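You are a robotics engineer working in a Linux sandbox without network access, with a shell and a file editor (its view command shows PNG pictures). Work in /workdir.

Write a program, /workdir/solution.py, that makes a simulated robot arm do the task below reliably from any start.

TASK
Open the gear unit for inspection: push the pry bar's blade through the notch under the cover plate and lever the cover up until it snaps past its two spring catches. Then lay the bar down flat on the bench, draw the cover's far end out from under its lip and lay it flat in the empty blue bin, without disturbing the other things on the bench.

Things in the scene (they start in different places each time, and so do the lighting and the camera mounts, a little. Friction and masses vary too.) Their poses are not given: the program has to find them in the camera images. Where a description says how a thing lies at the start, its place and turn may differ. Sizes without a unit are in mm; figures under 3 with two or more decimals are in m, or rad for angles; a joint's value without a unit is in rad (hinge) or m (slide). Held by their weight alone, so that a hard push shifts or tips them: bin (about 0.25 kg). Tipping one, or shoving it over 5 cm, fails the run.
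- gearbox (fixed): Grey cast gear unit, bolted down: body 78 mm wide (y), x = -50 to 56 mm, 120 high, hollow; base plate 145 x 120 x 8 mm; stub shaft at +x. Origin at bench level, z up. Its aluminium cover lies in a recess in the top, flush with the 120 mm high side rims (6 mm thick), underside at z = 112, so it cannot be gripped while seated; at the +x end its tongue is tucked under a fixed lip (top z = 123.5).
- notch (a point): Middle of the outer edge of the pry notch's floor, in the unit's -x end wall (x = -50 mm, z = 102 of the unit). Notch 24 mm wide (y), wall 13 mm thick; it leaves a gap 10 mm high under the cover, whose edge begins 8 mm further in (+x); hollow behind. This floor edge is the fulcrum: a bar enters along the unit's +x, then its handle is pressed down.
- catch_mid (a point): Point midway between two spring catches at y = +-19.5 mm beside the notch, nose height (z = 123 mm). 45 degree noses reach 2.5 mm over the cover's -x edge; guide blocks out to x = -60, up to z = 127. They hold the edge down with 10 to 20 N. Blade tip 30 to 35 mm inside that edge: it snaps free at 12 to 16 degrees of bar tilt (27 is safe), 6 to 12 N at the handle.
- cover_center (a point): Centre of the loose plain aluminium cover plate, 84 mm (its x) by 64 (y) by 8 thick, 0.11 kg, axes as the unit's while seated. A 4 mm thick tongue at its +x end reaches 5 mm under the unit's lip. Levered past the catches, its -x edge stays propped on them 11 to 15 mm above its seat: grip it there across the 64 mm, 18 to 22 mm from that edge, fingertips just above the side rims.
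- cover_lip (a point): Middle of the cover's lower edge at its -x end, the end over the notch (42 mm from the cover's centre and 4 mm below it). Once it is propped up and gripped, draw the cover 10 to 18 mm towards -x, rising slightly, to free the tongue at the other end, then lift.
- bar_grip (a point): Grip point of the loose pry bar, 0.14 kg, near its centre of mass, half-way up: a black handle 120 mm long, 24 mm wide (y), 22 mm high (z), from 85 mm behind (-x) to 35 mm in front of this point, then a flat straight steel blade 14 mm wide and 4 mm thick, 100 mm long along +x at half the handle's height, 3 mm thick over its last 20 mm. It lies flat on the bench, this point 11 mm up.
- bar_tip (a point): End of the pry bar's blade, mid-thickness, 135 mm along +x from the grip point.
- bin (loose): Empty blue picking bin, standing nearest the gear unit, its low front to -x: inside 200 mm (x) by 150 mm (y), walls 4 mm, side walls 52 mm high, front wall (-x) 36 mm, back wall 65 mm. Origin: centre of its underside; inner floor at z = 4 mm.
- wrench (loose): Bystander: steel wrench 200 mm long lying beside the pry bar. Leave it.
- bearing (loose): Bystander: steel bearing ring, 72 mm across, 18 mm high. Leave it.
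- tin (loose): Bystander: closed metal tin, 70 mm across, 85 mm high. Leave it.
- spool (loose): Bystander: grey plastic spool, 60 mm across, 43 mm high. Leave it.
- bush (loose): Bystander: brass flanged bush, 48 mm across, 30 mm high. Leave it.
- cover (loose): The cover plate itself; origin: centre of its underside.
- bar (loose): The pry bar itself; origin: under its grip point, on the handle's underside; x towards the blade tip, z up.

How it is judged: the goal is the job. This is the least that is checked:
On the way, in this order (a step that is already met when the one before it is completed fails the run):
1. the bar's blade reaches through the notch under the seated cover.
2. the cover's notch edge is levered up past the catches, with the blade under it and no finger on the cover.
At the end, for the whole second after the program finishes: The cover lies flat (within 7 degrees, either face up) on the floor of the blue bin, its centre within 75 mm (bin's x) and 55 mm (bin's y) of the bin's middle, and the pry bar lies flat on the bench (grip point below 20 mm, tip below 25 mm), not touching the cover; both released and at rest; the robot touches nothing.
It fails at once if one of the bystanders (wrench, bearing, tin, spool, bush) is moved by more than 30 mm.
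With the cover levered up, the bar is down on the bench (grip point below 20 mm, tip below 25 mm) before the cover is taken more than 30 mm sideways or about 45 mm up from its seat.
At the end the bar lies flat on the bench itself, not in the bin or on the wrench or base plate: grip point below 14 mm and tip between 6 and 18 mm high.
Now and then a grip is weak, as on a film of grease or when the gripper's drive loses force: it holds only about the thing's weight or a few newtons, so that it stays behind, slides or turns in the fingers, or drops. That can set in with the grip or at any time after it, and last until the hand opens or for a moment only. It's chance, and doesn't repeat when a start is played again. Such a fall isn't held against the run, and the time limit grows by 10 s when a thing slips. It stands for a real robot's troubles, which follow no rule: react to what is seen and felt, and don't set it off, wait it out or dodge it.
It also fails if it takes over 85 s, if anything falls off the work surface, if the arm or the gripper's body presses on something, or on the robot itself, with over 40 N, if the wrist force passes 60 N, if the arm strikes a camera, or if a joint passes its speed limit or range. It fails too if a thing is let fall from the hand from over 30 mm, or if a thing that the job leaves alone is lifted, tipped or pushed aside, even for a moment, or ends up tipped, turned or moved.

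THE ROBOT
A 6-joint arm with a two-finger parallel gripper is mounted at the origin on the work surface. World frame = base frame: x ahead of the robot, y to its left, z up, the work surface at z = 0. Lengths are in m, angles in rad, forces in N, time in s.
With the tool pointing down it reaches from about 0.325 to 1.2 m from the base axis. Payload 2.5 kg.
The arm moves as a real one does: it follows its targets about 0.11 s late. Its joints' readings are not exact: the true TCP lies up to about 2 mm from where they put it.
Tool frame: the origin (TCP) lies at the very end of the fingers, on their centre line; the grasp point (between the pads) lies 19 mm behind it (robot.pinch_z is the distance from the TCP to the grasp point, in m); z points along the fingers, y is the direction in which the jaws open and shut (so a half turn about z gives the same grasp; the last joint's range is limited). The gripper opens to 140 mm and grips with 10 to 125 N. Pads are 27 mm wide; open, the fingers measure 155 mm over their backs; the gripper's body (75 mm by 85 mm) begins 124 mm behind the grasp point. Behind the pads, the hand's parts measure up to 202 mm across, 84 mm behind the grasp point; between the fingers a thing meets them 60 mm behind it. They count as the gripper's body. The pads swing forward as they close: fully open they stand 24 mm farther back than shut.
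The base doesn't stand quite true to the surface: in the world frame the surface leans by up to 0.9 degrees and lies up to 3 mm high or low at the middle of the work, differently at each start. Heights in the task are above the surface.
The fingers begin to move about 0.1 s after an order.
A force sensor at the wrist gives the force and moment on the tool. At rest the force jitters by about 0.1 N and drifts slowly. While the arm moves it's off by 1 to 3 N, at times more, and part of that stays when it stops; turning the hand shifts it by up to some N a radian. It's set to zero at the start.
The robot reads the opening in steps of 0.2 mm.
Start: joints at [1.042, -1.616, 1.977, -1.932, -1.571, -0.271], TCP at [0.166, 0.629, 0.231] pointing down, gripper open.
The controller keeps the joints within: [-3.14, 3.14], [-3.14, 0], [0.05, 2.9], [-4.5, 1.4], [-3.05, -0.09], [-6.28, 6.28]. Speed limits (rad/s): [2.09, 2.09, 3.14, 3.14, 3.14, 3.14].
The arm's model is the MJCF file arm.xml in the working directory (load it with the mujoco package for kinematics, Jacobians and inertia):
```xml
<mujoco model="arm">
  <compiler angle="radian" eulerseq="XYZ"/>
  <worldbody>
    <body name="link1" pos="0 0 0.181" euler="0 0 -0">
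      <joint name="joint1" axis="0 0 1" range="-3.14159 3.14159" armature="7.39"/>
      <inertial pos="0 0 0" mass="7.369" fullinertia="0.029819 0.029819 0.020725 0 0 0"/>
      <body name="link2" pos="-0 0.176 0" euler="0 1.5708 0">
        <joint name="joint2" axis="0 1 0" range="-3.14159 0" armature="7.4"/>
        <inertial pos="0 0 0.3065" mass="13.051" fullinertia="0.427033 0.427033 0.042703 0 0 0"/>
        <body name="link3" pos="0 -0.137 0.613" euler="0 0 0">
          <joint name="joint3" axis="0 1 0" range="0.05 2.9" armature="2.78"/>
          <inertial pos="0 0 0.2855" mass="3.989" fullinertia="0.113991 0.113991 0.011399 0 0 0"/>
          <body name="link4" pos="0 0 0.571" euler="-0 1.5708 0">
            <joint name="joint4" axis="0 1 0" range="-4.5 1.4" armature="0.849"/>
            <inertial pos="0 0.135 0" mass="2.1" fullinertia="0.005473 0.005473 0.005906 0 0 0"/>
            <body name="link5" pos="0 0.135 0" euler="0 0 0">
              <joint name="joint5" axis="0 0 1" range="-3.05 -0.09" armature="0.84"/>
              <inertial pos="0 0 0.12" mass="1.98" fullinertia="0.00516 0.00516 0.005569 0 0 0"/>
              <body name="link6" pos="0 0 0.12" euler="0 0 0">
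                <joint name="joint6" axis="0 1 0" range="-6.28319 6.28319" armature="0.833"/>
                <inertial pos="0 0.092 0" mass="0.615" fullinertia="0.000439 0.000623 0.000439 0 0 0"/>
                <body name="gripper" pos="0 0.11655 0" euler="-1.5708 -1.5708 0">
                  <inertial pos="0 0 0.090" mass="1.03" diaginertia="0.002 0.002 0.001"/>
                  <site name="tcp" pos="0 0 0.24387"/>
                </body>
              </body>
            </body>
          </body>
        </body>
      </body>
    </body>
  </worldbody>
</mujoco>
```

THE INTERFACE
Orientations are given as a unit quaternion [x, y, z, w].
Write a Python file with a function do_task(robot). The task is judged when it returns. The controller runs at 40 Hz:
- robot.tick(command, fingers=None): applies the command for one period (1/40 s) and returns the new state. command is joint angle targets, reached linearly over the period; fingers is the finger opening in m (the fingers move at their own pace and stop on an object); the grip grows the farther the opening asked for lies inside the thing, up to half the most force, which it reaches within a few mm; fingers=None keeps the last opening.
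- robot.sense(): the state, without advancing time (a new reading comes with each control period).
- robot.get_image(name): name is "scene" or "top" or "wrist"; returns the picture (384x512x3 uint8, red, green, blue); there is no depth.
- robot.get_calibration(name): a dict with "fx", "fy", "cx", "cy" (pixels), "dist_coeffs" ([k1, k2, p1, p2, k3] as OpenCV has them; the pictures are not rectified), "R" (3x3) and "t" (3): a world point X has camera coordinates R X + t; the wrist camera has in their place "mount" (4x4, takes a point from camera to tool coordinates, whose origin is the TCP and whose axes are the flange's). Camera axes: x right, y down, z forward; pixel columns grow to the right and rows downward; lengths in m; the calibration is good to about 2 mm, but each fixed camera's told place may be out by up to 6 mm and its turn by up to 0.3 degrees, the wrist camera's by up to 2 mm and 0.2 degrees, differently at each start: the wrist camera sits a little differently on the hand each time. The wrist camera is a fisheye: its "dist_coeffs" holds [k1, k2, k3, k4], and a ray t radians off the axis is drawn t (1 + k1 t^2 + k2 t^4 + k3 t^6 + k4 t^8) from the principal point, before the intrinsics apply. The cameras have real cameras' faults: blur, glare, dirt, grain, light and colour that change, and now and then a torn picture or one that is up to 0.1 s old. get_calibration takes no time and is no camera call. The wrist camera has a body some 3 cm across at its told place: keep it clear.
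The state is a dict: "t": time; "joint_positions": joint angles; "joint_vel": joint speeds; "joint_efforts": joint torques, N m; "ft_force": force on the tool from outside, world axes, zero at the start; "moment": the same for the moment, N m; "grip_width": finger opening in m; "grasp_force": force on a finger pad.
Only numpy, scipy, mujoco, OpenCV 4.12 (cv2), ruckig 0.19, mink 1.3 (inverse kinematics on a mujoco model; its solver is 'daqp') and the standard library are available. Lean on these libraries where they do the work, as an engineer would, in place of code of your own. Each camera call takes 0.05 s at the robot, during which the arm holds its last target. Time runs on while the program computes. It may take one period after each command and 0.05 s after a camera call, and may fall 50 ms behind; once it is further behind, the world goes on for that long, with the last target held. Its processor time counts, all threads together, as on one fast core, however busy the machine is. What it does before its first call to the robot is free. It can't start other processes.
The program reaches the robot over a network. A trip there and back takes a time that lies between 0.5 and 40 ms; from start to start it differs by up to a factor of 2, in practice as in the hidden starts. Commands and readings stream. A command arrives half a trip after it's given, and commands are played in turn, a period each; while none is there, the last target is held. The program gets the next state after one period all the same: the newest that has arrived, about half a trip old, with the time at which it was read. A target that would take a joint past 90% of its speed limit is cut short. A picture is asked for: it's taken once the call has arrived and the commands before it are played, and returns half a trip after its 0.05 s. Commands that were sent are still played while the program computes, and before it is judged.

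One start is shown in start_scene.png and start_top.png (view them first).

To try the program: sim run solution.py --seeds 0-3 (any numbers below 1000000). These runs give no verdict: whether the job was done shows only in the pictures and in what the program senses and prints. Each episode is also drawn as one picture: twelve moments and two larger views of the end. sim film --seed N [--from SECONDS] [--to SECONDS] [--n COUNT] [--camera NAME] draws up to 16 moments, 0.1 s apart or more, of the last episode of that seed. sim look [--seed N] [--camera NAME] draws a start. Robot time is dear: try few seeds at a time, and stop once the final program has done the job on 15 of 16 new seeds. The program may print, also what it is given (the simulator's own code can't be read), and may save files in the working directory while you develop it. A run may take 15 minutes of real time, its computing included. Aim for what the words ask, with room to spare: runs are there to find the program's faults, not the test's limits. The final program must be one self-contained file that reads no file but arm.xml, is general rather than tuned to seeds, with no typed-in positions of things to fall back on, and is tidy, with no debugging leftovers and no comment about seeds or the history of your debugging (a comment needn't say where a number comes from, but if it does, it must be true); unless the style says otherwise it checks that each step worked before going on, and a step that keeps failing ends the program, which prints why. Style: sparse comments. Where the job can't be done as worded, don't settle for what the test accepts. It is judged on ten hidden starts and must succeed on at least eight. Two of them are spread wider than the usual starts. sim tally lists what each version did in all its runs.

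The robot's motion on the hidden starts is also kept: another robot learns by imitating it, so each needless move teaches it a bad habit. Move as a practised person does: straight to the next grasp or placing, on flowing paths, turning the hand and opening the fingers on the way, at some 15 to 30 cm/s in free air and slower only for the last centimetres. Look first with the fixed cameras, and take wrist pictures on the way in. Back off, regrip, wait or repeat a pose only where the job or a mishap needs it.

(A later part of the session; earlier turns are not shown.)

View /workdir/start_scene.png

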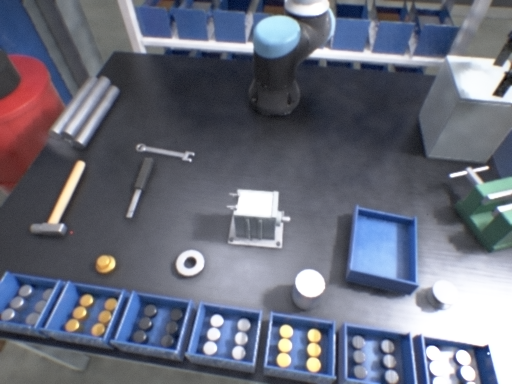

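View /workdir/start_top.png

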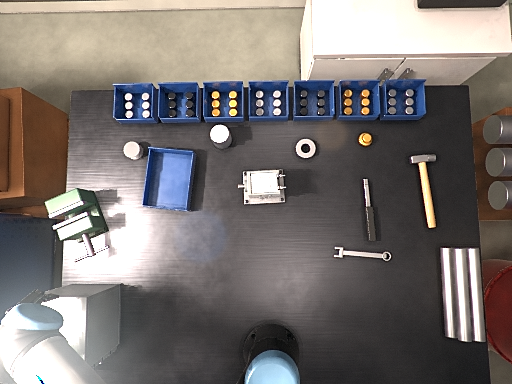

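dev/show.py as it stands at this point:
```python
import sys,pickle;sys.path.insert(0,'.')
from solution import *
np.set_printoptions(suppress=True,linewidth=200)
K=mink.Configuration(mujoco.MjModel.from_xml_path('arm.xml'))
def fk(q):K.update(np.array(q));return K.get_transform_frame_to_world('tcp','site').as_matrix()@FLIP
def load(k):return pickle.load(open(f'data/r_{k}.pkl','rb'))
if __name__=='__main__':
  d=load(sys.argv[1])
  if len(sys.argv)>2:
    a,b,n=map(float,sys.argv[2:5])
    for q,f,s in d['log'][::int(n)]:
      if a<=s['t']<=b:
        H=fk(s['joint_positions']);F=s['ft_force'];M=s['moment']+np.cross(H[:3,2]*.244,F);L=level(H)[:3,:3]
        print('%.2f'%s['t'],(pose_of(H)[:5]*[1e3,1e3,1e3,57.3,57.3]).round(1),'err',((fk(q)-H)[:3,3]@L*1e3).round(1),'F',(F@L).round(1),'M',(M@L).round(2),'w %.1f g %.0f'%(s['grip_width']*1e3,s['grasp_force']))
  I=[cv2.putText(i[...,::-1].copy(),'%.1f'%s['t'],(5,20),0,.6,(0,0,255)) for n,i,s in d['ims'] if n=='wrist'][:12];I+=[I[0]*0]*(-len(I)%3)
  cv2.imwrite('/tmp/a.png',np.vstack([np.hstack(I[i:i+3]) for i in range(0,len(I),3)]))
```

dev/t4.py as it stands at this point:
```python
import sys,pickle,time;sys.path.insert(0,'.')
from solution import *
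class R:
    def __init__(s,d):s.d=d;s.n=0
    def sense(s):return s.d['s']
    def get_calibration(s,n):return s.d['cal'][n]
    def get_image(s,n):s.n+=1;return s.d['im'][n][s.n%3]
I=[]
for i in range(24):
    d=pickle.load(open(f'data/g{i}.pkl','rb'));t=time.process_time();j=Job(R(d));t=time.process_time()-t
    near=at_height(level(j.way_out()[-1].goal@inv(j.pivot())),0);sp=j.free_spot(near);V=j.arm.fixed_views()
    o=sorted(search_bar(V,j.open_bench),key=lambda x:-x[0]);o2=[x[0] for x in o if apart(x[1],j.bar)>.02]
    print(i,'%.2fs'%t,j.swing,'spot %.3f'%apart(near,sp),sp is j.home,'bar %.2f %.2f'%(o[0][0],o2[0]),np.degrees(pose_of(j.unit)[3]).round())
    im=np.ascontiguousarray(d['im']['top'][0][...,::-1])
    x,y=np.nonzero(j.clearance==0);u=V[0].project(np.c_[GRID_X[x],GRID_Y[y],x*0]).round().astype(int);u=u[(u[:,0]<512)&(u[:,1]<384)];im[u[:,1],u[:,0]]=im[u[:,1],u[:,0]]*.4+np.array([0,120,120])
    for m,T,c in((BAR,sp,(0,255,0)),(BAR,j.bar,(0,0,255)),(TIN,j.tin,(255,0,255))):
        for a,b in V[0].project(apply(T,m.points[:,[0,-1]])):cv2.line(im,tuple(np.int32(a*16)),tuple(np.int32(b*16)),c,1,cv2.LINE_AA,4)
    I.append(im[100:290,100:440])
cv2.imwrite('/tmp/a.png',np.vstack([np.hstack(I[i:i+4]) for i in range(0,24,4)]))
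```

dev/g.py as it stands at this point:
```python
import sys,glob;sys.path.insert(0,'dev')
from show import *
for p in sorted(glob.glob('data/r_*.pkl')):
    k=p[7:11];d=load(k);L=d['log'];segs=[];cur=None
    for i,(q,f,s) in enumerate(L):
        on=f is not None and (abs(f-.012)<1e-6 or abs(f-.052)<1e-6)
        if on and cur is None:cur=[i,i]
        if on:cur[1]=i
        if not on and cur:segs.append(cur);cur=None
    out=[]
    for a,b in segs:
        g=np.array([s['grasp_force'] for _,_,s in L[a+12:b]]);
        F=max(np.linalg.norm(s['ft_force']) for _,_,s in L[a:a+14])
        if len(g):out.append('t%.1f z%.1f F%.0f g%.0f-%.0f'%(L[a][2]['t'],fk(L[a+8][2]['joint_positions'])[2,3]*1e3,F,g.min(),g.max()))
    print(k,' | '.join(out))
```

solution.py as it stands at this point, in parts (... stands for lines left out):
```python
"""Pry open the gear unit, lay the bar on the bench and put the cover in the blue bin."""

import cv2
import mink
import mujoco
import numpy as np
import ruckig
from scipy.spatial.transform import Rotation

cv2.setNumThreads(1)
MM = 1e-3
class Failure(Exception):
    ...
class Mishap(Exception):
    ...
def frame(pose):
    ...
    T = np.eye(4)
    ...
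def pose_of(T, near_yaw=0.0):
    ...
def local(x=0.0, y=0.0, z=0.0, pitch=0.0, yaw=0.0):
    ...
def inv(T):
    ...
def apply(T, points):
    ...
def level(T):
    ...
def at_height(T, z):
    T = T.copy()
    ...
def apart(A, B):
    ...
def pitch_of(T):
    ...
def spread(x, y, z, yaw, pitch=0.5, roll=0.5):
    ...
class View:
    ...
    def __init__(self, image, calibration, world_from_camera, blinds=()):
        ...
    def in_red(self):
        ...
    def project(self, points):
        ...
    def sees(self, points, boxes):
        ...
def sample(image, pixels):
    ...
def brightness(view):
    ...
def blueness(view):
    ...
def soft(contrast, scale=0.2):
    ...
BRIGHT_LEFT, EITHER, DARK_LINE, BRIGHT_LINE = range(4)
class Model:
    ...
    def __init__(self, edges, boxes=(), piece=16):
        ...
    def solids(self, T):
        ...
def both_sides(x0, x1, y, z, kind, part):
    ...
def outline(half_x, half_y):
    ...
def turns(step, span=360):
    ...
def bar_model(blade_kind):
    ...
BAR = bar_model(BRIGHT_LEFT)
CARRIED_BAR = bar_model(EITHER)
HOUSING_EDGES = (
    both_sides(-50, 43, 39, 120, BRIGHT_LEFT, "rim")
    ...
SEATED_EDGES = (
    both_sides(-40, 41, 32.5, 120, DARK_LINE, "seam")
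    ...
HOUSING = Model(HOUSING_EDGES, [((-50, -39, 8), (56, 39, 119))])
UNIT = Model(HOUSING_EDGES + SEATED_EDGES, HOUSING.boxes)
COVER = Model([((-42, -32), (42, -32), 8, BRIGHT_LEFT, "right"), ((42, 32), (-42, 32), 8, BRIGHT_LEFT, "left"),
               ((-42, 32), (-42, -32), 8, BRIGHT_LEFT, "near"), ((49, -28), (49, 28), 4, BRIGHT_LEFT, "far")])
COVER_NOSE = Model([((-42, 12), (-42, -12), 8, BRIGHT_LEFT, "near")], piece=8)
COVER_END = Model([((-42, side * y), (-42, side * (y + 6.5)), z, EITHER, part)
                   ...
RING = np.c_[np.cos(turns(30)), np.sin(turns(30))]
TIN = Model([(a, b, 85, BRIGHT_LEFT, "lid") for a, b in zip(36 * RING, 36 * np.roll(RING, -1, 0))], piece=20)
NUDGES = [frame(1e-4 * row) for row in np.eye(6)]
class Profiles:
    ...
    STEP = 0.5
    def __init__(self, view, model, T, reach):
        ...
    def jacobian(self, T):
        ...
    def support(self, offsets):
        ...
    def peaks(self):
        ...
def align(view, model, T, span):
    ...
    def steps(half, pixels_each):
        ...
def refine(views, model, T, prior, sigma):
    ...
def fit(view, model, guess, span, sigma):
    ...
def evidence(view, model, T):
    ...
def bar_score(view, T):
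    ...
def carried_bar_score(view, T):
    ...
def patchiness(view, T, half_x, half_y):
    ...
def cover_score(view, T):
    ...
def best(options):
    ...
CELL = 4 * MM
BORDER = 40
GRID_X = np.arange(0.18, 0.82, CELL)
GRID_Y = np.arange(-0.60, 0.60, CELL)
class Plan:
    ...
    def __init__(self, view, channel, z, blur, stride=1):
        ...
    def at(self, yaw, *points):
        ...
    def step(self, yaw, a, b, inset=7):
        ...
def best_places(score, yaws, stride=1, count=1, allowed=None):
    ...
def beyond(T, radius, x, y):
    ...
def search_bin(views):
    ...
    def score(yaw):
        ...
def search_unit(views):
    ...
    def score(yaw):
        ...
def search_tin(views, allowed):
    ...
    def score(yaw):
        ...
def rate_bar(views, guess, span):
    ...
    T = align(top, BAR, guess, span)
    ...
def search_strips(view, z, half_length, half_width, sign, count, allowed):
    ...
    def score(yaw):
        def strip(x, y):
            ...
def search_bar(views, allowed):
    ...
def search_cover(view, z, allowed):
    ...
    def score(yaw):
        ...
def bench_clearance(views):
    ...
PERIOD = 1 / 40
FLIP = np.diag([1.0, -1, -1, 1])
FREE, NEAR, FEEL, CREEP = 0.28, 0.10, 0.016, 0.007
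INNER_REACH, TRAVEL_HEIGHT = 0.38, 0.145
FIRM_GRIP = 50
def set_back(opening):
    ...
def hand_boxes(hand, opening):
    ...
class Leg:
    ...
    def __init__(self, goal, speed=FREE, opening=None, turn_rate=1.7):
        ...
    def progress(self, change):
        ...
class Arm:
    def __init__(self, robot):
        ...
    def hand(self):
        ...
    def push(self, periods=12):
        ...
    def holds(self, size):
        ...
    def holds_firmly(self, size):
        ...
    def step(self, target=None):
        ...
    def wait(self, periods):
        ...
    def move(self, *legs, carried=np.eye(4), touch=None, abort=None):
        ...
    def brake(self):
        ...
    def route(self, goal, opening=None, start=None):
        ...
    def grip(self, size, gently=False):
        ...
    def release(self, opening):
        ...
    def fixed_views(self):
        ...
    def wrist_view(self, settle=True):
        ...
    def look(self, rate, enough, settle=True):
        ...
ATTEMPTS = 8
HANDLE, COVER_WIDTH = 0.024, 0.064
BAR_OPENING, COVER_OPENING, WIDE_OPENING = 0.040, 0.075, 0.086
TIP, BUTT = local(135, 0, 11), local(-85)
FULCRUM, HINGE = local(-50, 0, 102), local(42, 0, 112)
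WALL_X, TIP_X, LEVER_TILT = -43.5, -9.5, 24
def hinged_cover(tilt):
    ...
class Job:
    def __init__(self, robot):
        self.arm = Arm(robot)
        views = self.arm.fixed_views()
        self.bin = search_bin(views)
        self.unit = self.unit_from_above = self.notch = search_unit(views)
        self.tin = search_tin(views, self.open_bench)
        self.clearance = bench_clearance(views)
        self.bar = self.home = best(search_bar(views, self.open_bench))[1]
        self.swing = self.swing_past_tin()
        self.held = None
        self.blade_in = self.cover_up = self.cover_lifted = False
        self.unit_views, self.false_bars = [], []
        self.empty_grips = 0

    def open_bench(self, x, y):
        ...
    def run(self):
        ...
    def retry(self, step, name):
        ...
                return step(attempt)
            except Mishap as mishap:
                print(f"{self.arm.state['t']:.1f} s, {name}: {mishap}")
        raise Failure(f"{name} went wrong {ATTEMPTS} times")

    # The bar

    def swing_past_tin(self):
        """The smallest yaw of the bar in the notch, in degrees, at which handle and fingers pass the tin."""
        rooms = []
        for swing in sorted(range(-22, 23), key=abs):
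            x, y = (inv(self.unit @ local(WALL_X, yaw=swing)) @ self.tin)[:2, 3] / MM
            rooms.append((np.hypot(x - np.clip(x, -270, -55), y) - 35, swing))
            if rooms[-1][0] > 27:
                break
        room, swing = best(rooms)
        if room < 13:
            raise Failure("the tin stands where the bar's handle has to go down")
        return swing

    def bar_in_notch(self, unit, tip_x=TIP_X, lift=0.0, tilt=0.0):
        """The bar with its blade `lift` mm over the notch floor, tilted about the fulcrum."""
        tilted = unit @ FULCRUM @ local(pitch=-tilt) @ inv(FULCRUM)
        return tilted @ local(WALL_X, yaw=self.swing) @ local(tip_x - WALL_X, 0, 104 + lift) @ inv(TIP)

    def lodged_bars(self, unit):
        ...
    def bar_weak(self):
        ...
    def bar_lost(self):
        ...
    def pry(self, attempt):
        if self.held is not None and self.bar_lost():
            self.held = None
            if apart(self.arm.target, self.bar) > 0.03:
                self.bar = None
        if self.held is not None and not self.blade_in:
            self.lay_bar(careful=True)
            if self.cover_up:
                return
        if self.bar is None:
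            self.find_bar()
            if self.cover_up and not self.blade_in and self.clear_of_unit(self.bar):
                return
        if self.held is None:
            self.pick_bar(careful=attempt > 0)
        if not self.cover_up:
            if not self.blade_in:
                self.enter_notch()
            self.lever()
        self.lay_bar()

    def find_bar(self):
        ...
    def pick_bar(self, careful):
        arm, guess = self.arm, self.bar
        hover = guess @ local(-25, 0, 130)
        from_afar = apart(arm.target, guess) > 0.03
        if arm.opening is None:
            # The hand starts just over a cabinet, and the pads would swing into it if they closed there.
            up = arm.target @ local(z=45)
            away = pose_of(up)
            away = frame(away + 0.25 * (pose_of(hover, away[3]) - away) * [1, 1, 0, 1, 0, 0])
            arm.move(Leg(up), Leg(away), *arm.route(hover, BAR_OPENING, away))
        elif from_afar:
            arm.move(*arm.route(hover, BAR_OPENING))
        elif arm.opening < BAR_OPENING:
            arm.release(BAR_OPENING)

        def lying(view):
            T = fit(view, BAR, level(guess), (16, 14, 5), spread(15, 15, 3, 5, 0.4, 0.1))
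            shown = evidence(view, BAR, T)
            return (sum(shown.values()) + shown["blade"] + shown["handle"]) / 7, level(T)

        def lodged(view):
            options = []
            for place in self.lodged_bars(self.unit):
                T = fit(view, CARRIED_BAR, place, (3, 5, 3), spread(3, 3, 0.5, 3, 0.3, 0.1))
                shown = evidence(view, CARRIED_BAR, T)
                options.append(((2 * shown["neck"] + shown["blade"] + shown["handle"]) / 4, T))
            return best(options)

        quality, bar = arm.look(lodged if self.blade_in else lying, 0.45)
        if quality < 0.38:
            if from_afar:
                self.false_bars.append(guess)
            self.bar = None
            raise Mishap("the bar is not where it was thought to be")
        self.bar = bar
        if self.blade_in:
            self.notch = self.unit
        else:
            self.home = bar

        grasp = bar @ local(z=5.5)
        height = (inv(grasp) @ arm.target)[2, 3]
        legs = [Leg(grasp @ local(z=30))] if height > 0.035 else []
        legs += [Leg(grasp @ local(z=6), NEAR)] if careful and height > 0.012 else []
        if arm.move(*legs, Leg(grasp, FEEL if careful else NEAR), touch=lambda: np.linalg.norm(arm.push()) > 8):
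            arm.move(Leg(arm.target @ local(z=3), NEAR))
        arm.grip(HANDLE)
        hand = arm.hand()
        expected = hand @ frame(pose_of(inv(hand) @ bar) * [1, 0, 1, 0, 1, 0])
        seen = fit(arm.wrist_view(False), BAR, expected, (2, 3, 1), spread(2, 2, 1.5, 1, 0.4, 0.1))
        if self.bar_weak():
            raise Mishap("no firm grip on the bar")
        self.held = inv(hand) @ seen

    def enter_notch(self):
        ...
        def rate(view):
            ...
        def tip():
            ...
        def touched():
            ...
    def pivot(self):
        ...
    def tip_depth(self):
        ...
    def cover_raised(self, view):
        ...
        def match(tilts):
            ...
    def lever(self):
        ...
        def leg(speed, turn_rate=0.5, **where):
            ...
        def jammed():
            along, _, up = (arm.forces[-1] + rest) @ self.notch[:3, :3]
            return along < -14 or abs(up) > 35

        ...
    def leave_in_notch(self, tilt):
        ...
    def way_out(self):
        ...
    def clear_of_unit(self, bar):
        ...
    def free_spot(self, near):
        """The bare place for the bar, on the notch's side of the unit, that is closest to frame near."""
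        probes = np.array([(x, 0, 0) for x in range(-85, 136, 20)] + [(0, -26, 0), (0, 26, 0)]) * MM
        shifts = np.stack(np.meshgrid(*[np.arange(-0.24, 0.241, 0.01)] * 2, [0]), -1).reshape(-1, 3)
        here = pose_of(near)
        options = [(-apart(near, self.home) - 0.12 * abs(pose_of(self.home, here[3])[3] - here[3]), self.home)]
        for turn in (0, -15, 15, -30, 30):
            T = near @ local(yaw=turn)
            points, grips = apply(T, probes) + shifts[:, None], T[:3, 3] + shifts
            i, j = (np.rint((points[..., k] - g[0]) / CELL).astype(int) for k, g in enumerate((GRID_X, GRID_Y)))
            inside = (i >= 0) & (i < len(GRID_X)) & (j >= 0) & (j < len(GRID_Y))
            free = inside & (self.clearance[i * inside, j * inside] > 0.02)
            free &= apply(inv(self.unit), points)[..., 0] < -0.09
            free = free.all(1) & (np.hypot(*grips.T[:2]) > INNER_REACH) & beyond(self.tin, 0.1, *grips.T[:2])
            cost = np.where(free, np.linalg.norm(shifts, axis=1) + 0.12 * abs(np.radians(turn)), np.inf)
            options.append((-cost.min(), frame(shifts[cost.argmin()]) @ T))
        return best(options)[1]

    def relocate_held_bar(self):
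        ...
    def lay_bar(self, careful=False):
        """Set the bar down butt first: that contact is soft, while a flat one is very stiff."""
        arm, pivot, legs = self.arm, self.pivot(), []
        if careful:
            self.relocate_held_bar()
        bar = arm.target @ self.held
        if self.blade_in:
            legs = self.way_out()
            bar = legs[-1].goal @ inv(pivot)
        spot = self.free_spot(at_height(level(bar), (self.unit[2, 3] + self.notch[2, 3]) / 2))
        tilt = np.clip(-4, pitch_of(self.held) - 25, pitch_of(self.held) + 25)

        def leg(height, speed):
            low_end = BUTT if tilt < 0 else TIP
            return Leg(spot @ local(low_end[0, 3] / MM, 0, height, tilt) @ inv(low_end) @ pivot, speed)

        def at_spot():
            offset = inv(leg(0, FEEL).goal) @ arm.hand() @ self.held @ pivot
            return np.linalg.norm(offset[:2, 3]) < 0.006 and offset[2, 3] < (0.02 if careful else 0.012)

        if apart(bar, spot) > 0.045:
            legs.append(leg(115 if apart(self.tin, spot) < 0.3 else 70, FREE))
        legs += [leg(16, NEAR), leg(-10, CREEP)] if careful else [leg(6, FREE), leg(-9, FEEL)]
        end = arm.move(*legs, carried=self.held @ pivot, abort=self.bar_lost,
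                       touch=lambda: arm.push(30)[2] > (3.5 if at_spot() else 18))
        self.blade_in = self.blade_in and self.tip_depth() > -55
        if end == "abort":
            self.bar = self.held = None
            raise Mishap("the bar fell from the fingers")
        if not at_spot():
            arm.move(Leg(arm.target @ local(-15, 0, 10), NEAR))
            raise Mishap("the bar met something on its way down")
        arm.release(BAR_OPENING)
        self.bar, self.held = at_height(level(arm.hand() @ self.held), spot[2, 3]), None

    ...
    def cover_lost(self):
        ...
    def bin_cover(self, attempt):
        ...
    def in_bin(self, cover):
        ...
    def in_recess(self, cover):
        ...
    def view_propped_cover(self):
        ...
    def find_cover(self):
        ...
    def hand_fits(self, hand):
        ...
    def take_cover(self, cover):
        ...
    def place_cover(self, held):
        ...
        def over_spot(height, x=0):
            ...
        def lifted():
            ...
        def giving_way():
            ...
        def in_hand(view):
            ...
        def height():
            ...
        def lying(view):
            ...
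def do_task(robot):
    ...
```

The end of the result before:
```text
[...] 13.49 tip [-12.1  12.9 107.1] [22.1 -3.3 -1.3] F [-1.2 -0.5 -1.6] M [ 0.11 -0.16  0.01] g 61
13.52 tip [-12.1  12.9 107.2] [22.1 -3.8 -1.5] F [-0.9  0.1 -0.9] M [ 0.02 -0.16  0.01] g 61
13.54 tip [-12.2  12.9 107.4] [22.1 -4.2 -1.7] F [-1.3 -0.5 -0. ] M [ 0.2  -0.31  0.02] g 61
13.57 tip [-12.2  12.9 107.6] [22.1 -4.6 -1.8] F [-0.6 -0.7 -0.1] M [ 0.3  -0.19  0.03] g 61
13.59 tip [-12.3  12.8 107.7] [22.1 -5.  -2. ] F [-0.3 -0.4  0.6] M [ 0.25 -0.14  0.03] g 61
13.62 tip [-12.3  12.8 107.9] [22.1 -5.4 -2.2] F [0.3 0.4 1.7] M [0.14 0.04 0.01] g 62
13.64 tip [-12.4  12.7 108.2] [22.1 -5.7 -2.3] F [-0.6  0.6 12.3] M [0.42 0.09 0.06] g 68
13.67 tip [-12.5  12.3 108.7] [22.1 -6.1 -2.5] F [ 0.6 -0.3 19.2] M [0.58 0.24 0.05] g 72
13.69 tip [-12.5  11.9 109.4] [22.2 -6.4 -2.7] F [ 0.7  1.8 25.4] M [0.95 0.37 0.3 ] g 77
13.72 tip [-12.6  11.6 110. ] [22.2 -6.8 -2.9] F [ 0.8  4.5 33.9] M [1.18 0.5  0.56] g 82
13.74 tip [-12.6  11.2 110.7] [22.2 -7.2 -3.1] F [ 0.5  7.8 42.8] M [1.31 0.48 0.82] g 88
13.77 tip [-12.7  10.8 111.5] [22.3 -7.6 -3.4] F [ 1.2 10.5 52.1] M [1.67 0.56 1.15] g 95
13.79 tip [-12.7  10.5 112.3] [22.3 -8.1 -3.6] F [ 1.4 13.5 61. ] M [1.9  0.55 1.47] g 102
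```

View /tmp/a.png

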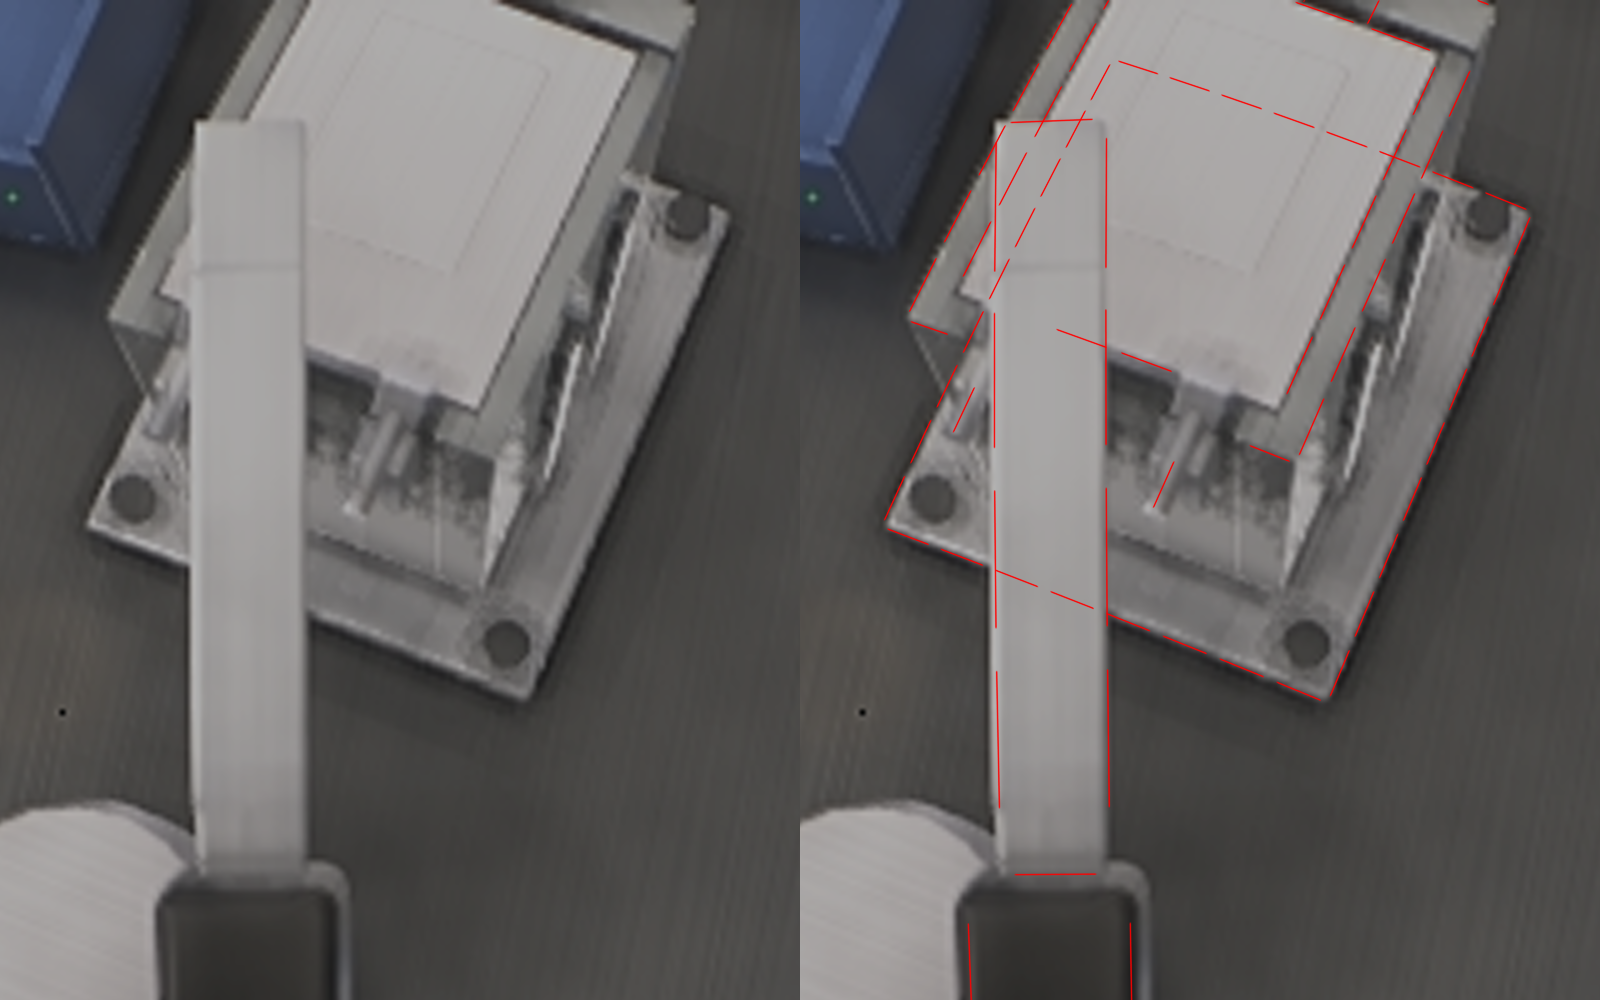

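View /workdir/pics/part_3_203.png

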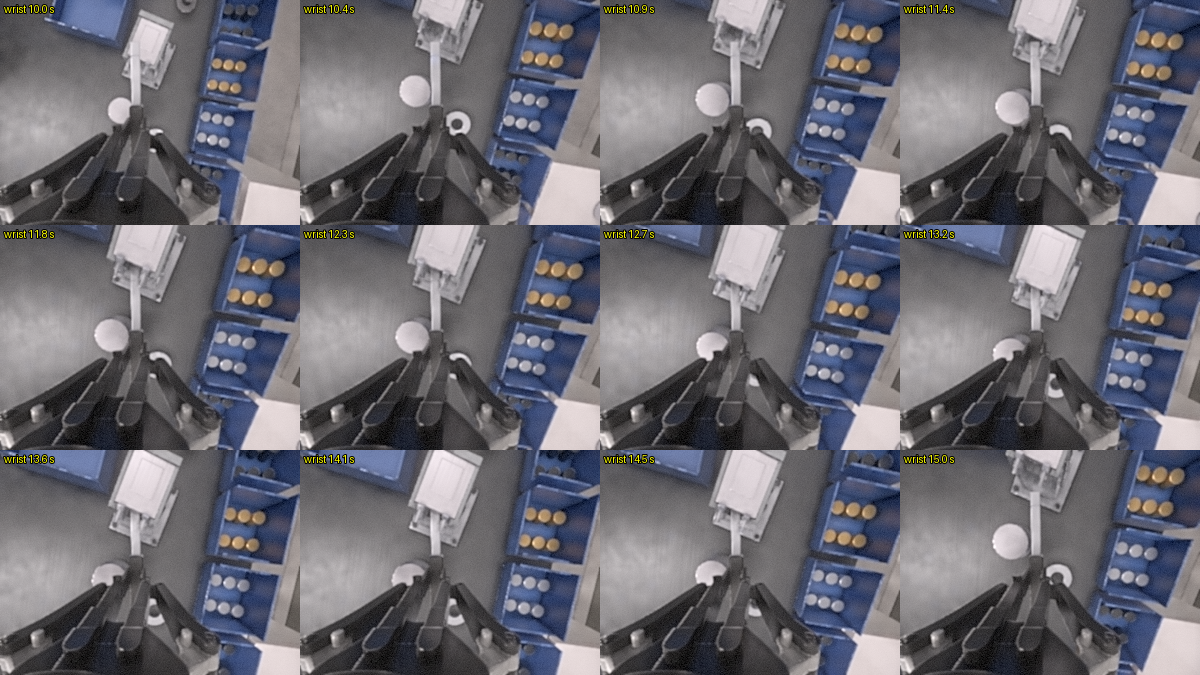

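```bash
cd /workdir && python - <<'E'
s=open('solution.py').read()
def rep(a,b):
    global s
    assert s.count(a)==1,(s.count(a),a)
    s=s.replace(a,b)
a=s.index('    def swing_past_tin(');b=s.index('    def bar_in_notch(')
s=s[:a]+'''    def way_past_tin(self):
        """The place to grip the handle (mm) and the bar's yaw in the notch (degrees) that miss the tin."""
        options = []
        for grip_x, swing in product((0, -60), sorted(range(-24, 25), key=abs)):
            x, y = np.abs((inv(self.unit @ local(WALL_X, yaw=swing) @ local(x=-160)) @ self.tin)[:2, 3]) / MM
            past_handle = np.hypot(max(x - 115, 0), max(y - 12, 0))
            x = (inv(self.unit @ local(WALL_X, yaw=swing) @ local(x=grip_x - 101)) @ self.tin)[0, 3] / MM
            past_fingers = np.hypot(max(x - 28, -x - 45, 0), max(y - 22, 0))
            options.append((min(past_handle, past_fingers, 42) - 35, grip_x, swing))
        room, grip_x, swing = best(options)
        if room < 2:
            raise Failure("the tin stands where the bar's handle has to go down")
        return grip_x, swing

    def grasp_on(self, bar):
        return bar @ local(self.grip_x, 0, 5.5)

'''+s[b:]
rep('''            x, y = np.abs((inv(self.unit @ local(WALL_X, yaw=swing) @ local(x=-160)) @ self.tin)[:2, 3]) / MM
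            past_handle = np.hypot(max(x - 115, 0), max(y - 12, 0))
            x = (inv(self.unit @ local(WALL_X, yaw=swing) @ local(x=grip_x - 101)) @ self.tin)[0, 3] / MM
            past_fingers = np.hypot(max(x - 28, -x - 45, 0), max(y - 22, 0))
            options.append((min(past_handle, past_fingers, 42) - 35, grip_x, swing))
''','''            bar = self.unit @ local(WALL_X, yaw=swing) @ local(TIP_X - WALL_X) @ inv(TIP)
            tin = (inv(bar) @ self.tin)[:2, 3] / MM
            swept = [((-165, -12), (45, 12)), ((grip_x - 50, -22), (grip_x + 28, 22))]
            room = min(np.linalg.norm(tin - np.clip(tin, low, high)) - 35 for low, high in swept)
            options.append((min(room, 7), grip_x, swing))
''')
rep('self.swing = self.swing_past_tin()','self.grip_x, self.swing = self.way_past_tin()')
rep('import cv2\n','from itertools import product\n\nimport cv2\n')
rep('if apart(self.arm.target, self.bar) > 0.03:','if apart(self.arm.target, self.grasp_on(self.bar)) > 0.03:')
rep('from_afar = apart(arm.target, guess) > 0.03','from_afar = apart(arm.target, self.grasp_on(guess)) > 0.03')
rep('grasp = bar @ local(z=5.5)','grasp = self.grasp_on(bar)')
rep('abs(up) > 35','abs(up) > 25')
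rep('''[(0, -26, 0), (0, 26, 0)]) * MM''','''[(self.grip_x, y, 0) for y in (-26, 26)]) * MM''')
rep('T[:3, 3] + shifts\n','self.grasp_on(T)[:3, 3] + shifts\n')
rep('''        if apart(bar, spot) > 0.045:
            legs.append(leg(115''','''        if apart(bar, spot) > 0.045:
            if apart(self.tin, bar) < 0.15:
                legs.append(Leg(at_height(level(bar), 0.13) @ pivot))
            legs.append(leg(115''')
rep('''leg(-10, CREEP)] if careful else''','''leg(-10, CREEP)] if slowly else''')
rep('(0.02 if careful else 0.012)','(0.02 if slowly else 0.012)')
rep('''        arm, pivot, legs = self.arm, self.pivot(), []
        if careful:''','''        arm, pivot, legs = self.arm, self.pivot(), []
        slowly = careful or self.grip_x < 0
        if careful:''')
open('solution.py','w').write(s)
E
cat > dev/t14.py <<'E'
exec(open('dev/t4.py').read().split('I=[]')[0])
for i in range(56):
    j=Job(R(pickle.load(open(f'data/g{i}.pkl','rb'))))
    if j.swing or j.grip_x:print(i,j.grip_x,j.swing,((inv(j.unit)@j.tin)[:2,3]*1e3).round(),((inv(j.bar)@j.tin)[:2,3]*1e3).round())
E
python dev/t14.py; sed -i 's/for p in sorted(glob.glob(.data\/r_\*.pkl.)):/&/' dev/g.py
python - <<'E'
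import sys,glob,os;os.chdir('/workdir');sys.path.insert(0,'dev')
from show import *
for p in sorted(glob.glob('data/r_*.pkl')):
    L=load(p[7:11])['log'];print(p[7:11],round(max([s['ft_force'][2] for q,f,s in L if f is not None and f<.013 and -26<pitch_of(fk(s['joint_positions']))<-5 and .05<fk(s['joint_positions'])[2,3]<.1]+[0]),1),end='; ')
E
```

```text
3 0 -21 [-135.  -35.] [139. 346.]
13 0 -19 [-137.  -36.] [  15. -380.]
28 -60 24 [-166.    4.] [-139.   52.]
0017 9.2; 00d8 4.7; 03cc 4.8; 07cf 0.0; 26e0 5.2; 27c2 5.3; 396b 10.7; 4141 2.3; 430d 5.3; 5707 1.0; 5aa7 2.3; 6bf5 4.7; 899e 2.9; 952d 5.0; a945 4.8; c3b1 61.0; c5a9 4.0;
```

```bash
cd /workdir && sed -i 's/min(room, 7), grip_x/min(room, 5), grip_x/; s/abs(up) > 25/abs(up) > 22/' solution.py && python dev/t14.py && sim run dev/rec.py --seeds 203 && sim film --seed 203 --from 12.5 --to 21 --n 16 --camera scene
```

```text
3 0 -19 [-135.  -35.] [139. 346.]
13 0 -18 [-137.  -36.] [  15. -380.]
28 -60 24 [-166.    4.] [-139.   52.]
seed 203: stopped at 11.60 s: the force at the wrist passed 60 N (11.6 s, 0.61 s of it while the program computed)
  peaks (forces smoothed over 0.04 s; joint_speed as a share of its limit): {'wrist_N': 61.17, 'joint_speed': 0.57}
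  printed:
    key c3b1
    10.1 s, prying: the bar has moved in the fingers
seed 203 drawn, picture: /workdir/pics/film_115_203.png
1 run
picture: /workdir/pics/part_5_203.png
```

```bash
cd /workdir && python dev/show.py c3b1 6.5 12 4 | cut -c1-150
```

View /tmp/a.png

```text
6.50 [551.1 -73.7   8.4 -90.5   0. ] err [ 0.1  0.2 -0.1] F [-0.5  0.7 -0.7] M [-0.19 -0.15  0.  ] w 39.1 g 0
6.60 [551.2 -73.7   8.3 -90.5   0. ] err [0. 0. 0.] F [-0.8  0.4 -0. ] M [-0.1  -0.21  0.  ] w 29.4 g 0
6.70 [551.6 -73.9   8.6 -90.5  -0. ] err [-0.1 -0.4 -0.4] F [-0.   2.9  1.7] M [-0.18 -0.1   0.07] w 20.6 g 61
6.89 [551.6 -73.9   8.6 -90.5  -0. ] err [-0.2 -0.4 -0. ] F [-1.4  0.3  5.6] M [-0.1  -0.13  0.02] w 20.6 g 62
6.99 [551.4 -73.8   8.7 -90.5  -0. ] err [-0.1 -0.2  4.2] F [-0.8  0.3 -1.3] M [-0.02 -0.24  0.02] w 20.6 g 61
7.09 [550.9 -73.6  11.  -90.5   0. ] err [ 0.1  0.3 14.1] F [-0.8  1.  -3.4] M [-0.28 -0.13  0.02] w 20.6 g 61
7.19 [550.7 -73.5  19.9 -90.5   0. ] err [ 0.2  0.5 25.9] F [ 0.3  0.4 -2. ] M [-0.11  0.13  0.02] w 20.6 g 61
7.29 [550.8 -73.5  36.9 -90.5   0. ] err [ 0.2  0.4 35.4] F [-0.8  1.7 -3.8] M [-0.41 -0.14  0.01] w 20.6 g 61
7.39 [551.  -73.6  60.9 -90.5   0. ] err [ 0.1  0.2 38.8] F [-3.  -0.5 -2.1] M [ 0.1  -0.69  0.04] w 20.6 g 61
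7.49 [551.4 -73.8  87.8 -90.6   0. ] err [-0.1  0.6 34.9] F [-0.1 -0.2 -2.8] M [0.04 0.   0.02] w 20.6 g 61
7.59 [552.  -73.8 112.7 -91.2  -0.1] err [-0.4  2.5 25.4] F [-0.2  0.2 -0.7] M [-0.1  -0.03  0.04] w 20.6 g 61
7.69 [553.9 -73.7 131.3 -93.7  -0.2] err [-1.   5.3 14.1] F [-0.4 -0.4  1.8] M [ 0.03 -0.06  0.02] w 20.6 g 61
7.79 [557.7 -73.4 142.1 -99.   -0.6] err [-2.   7.9  5.5] F [ 0.6 -0.3 -0.5] M [-0.02  0.21  0.02] w 19.9 g 69
7.89 [ 563.2  -72.9  146.5 -106.8   -1.2] err [-3.6  9.1  2.4] F [-1.1  0.1 -2. ] M [-0.08 -0.2   0.03] w 19.9 g 69
7.99 [ 569.8  -72.3  148.3 -116.    -1.8] err [-5.2  8.8  1.9] F [-0.9  0.5 -2.2] M [-0.16 -0.11  0.03] w 19.9 g 69
8.09 [ 576.9  -71.7  149.6 -125.7   -2.5] err [-6.6  8.   1.9] F [-1.6  0.6 -2.3] M [-0.19 -0.25  0.  ] w 19.9 g 69
8.19 [ 584.   -71.1  150.8 -135.4   -3.2] err [-7.9  6.7  1.9] F [ 0.3  1.1 -2.6] M [-0.26  0.25 -0.01] w 19.9 g 69
8.29 [ 591.2  -70.5  152.1 -145.1   -3.9] err [-8.9  5.3  1.9] F [-1.7  0.1 -0.7] M [-0.05 -0.17  0.02] w 19.9 g 69
8.39 [ 598.3  -70.   153.4 -154.8   -4.6] err [-9.6  3.8  1.9] F [-1.  -1.3 -0.8] M [0.3  0.03 0.03] w 19.9 g 69
8.49 [ 605.5  -69.4  154.7 -164.5   -5.3] err [-10.1   2.1   1.9] F [-0.7 -1.2 -0.9] M [0.27 0.13 0.04] w 19.9 g 69
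8.59 [ 612.7  -68.9  156.  -174.2   -6. ] err [-10.3   0.3   1.9] F [-2.1 -0.7 -1.1] M [ 0.15 -0.16  0.04] w 19.9 g 69
8.69 [619.8 -68.4 157.3 176.1  -6.7] err [-10.2  -1.4   1.9] F [-1.6 -0.2 -0.5] M [0.02 0.03 0.01] w 19.9 g 69
8.79 [627.  -67.8 158.5 166.4  -7.4] err [-9.8 -3.1  1.9] F [-0.7  0.4 -2. ] M [-0.14  0.2  -0.01] w 19.9 g 69
8.89 [634.1 -67.2 159.9 156.7  -8. ] err [-9.1 -4.7  1.9] F [ 1.3  0.5 -1.8] M [-0.17  0.73 -0.01] w 19.9 g 69
8.99 [641.3 -66.7 161.1 147.   -8.7] err [-8.2 -6.2  1.9] F [-0.1 -1.1 -2.3] M [0.21 0.41 0.04] w 19.9 g 69
9.09 [648.4 -66.2 162.4 137.2  -9.4] err [-7.  -7.5  2. ] F [ 0.5  0.  -0.7] M [-0.05  0.64 -0.01] w 19.9 g 69
9.19 [655.6 -65.6 163.6 127.5 -10.1] err [-5.3 -8.2  1.9] F [-1.5  1.7 -3. ] M [-0.46  0.12 -0.09] w 19.9 g 69
9.29 [662.4 -65.1 164.9 118.2 -10.8] err [-3.2 -7.3  1.6] F [-0.2  1.1 -3.3] M [-0.31  0.46 -0.06] w 19.9 g 69
9.39 [668.1 -64.8 165.9 110.5 -11.4] err [-1.4 -5.   1.1] F [ 0.5  0.8 -1.4] M [-0.25  0.73 -0.07] w 19.9 g 69
9.49 [671.8 -64.5 166.6 105.4 -11.7] err [-0.4 -2.3  0.6] F [ 0.7 -0.2 -0.6] M [-0.02  0.84 -0.  ] w 19.9 g 69
9.59 [673.5 -64.3 166.9 103.  -11.9] err [-0.  -0.7  0.2] F [ 0.   0.3 -1.6] M [-0.13  0.6  -0.04] w 19.9 g 69
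9.69 [674.  -64.3 167.  102.4 -12. ] err [-0.  -0.2  0.1] F [-0.2  0.7 -1.9] M [-0.22  0.54 -0.04] w 19.9 g 69
9.79 [674.1 -64.2 167.  102.2 -12. ] err [-0.  -0.1  0.1] F [-0.2  0.2 -2. ] M [-0.1  0.5 -0. ] w 19.9 g 69
10.41 [674.1 -64.2 167.  102.2 -12. ] err [-0.  -0.1  0.1] F [-0.3  0.5 -2.1] M [-0.16  0.46 -0.02] w 19.9 g 69
10.51 [674.1 -64.2 167.  102.2 -12. ] err [-0.1 -0.  -0.7] F [-0.1  0.6 -2.1] M [-0.17  0.54 -0.04] w 19.9 g 69
10.61 [674.2 -64.3 166.5 102.2 -11.8] err [-0.3  0.1 -4.3] F [-0.9  0.8 -1.8] M [-0.22  0.37 -0.03] w 19.9 g 69
10.71 [674.2 -64.8 163.8 102.2 -10.7] err [-0.2  0.2 -9. ] F [-0.2 -0.2 -1.2] M [0.01 0.6  0.02] w 19.9 g 69
10.81 [674.2 -65.2 157.7 102.1  -8.4] err [  0.2   0.1 -11.3] F [-0.3 -0.5 -1.3] M [0.12 0.44 0.01] w 19.9 g 69
10.91 [674.  -65.2 149.7 102.1  -5.4] err [  0.8   1.5 -10.3] F [ 0.1  0.4 -0.1] M [-0.14  0.38 -0.01] w 19.9 g 69
11.01 [672.9 -64.8 142.2 102.2  -2.6] err [ 1.7  8.2 -6.5] F [-0.1 -0.6 -1.5] M [ 0.    0.09 -0.01] w 19.9 g 69
11.11 [667.3 -64.5 137.1 102.2  -1. ] err [ 2.9 19.1 -3. ] F [ 0.3 -1.  -1. ] M [0.01 0.1  0.01] w 19.9 g 69
11.21 [655.6 -65.7 135.5 102.2  -0.5] err [ 5.4 31.3 -3. ] F [ -8.4 -14.8   1.3] M [-1.68  0.68 -2.63] w 20.1 g 77
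11.31 [636.7 -67.8 135.4 102.1  -0.6] err [ 7.9 39.8 -4.7] F [-12.4 -28.7   2.7] M [-3.46  1.77 -5.54] w 20.1 g 115
11.41 [610.5 -69.1 133.7 102.1  -1.2] err [ 8.1 41.6 -4.9] F [ -4.4 -18.1  -2.2] M [-2.26  0.64 -3.73] w 20.5 g 150
11.51 [584.1 -70.6 132.5 102.   -1.7] err [ 8.4 43.1 -5.5] F [-11.3 -45.6  -0.7] M [-6.13  1.2  -9.36] w 20.6 g 235
```

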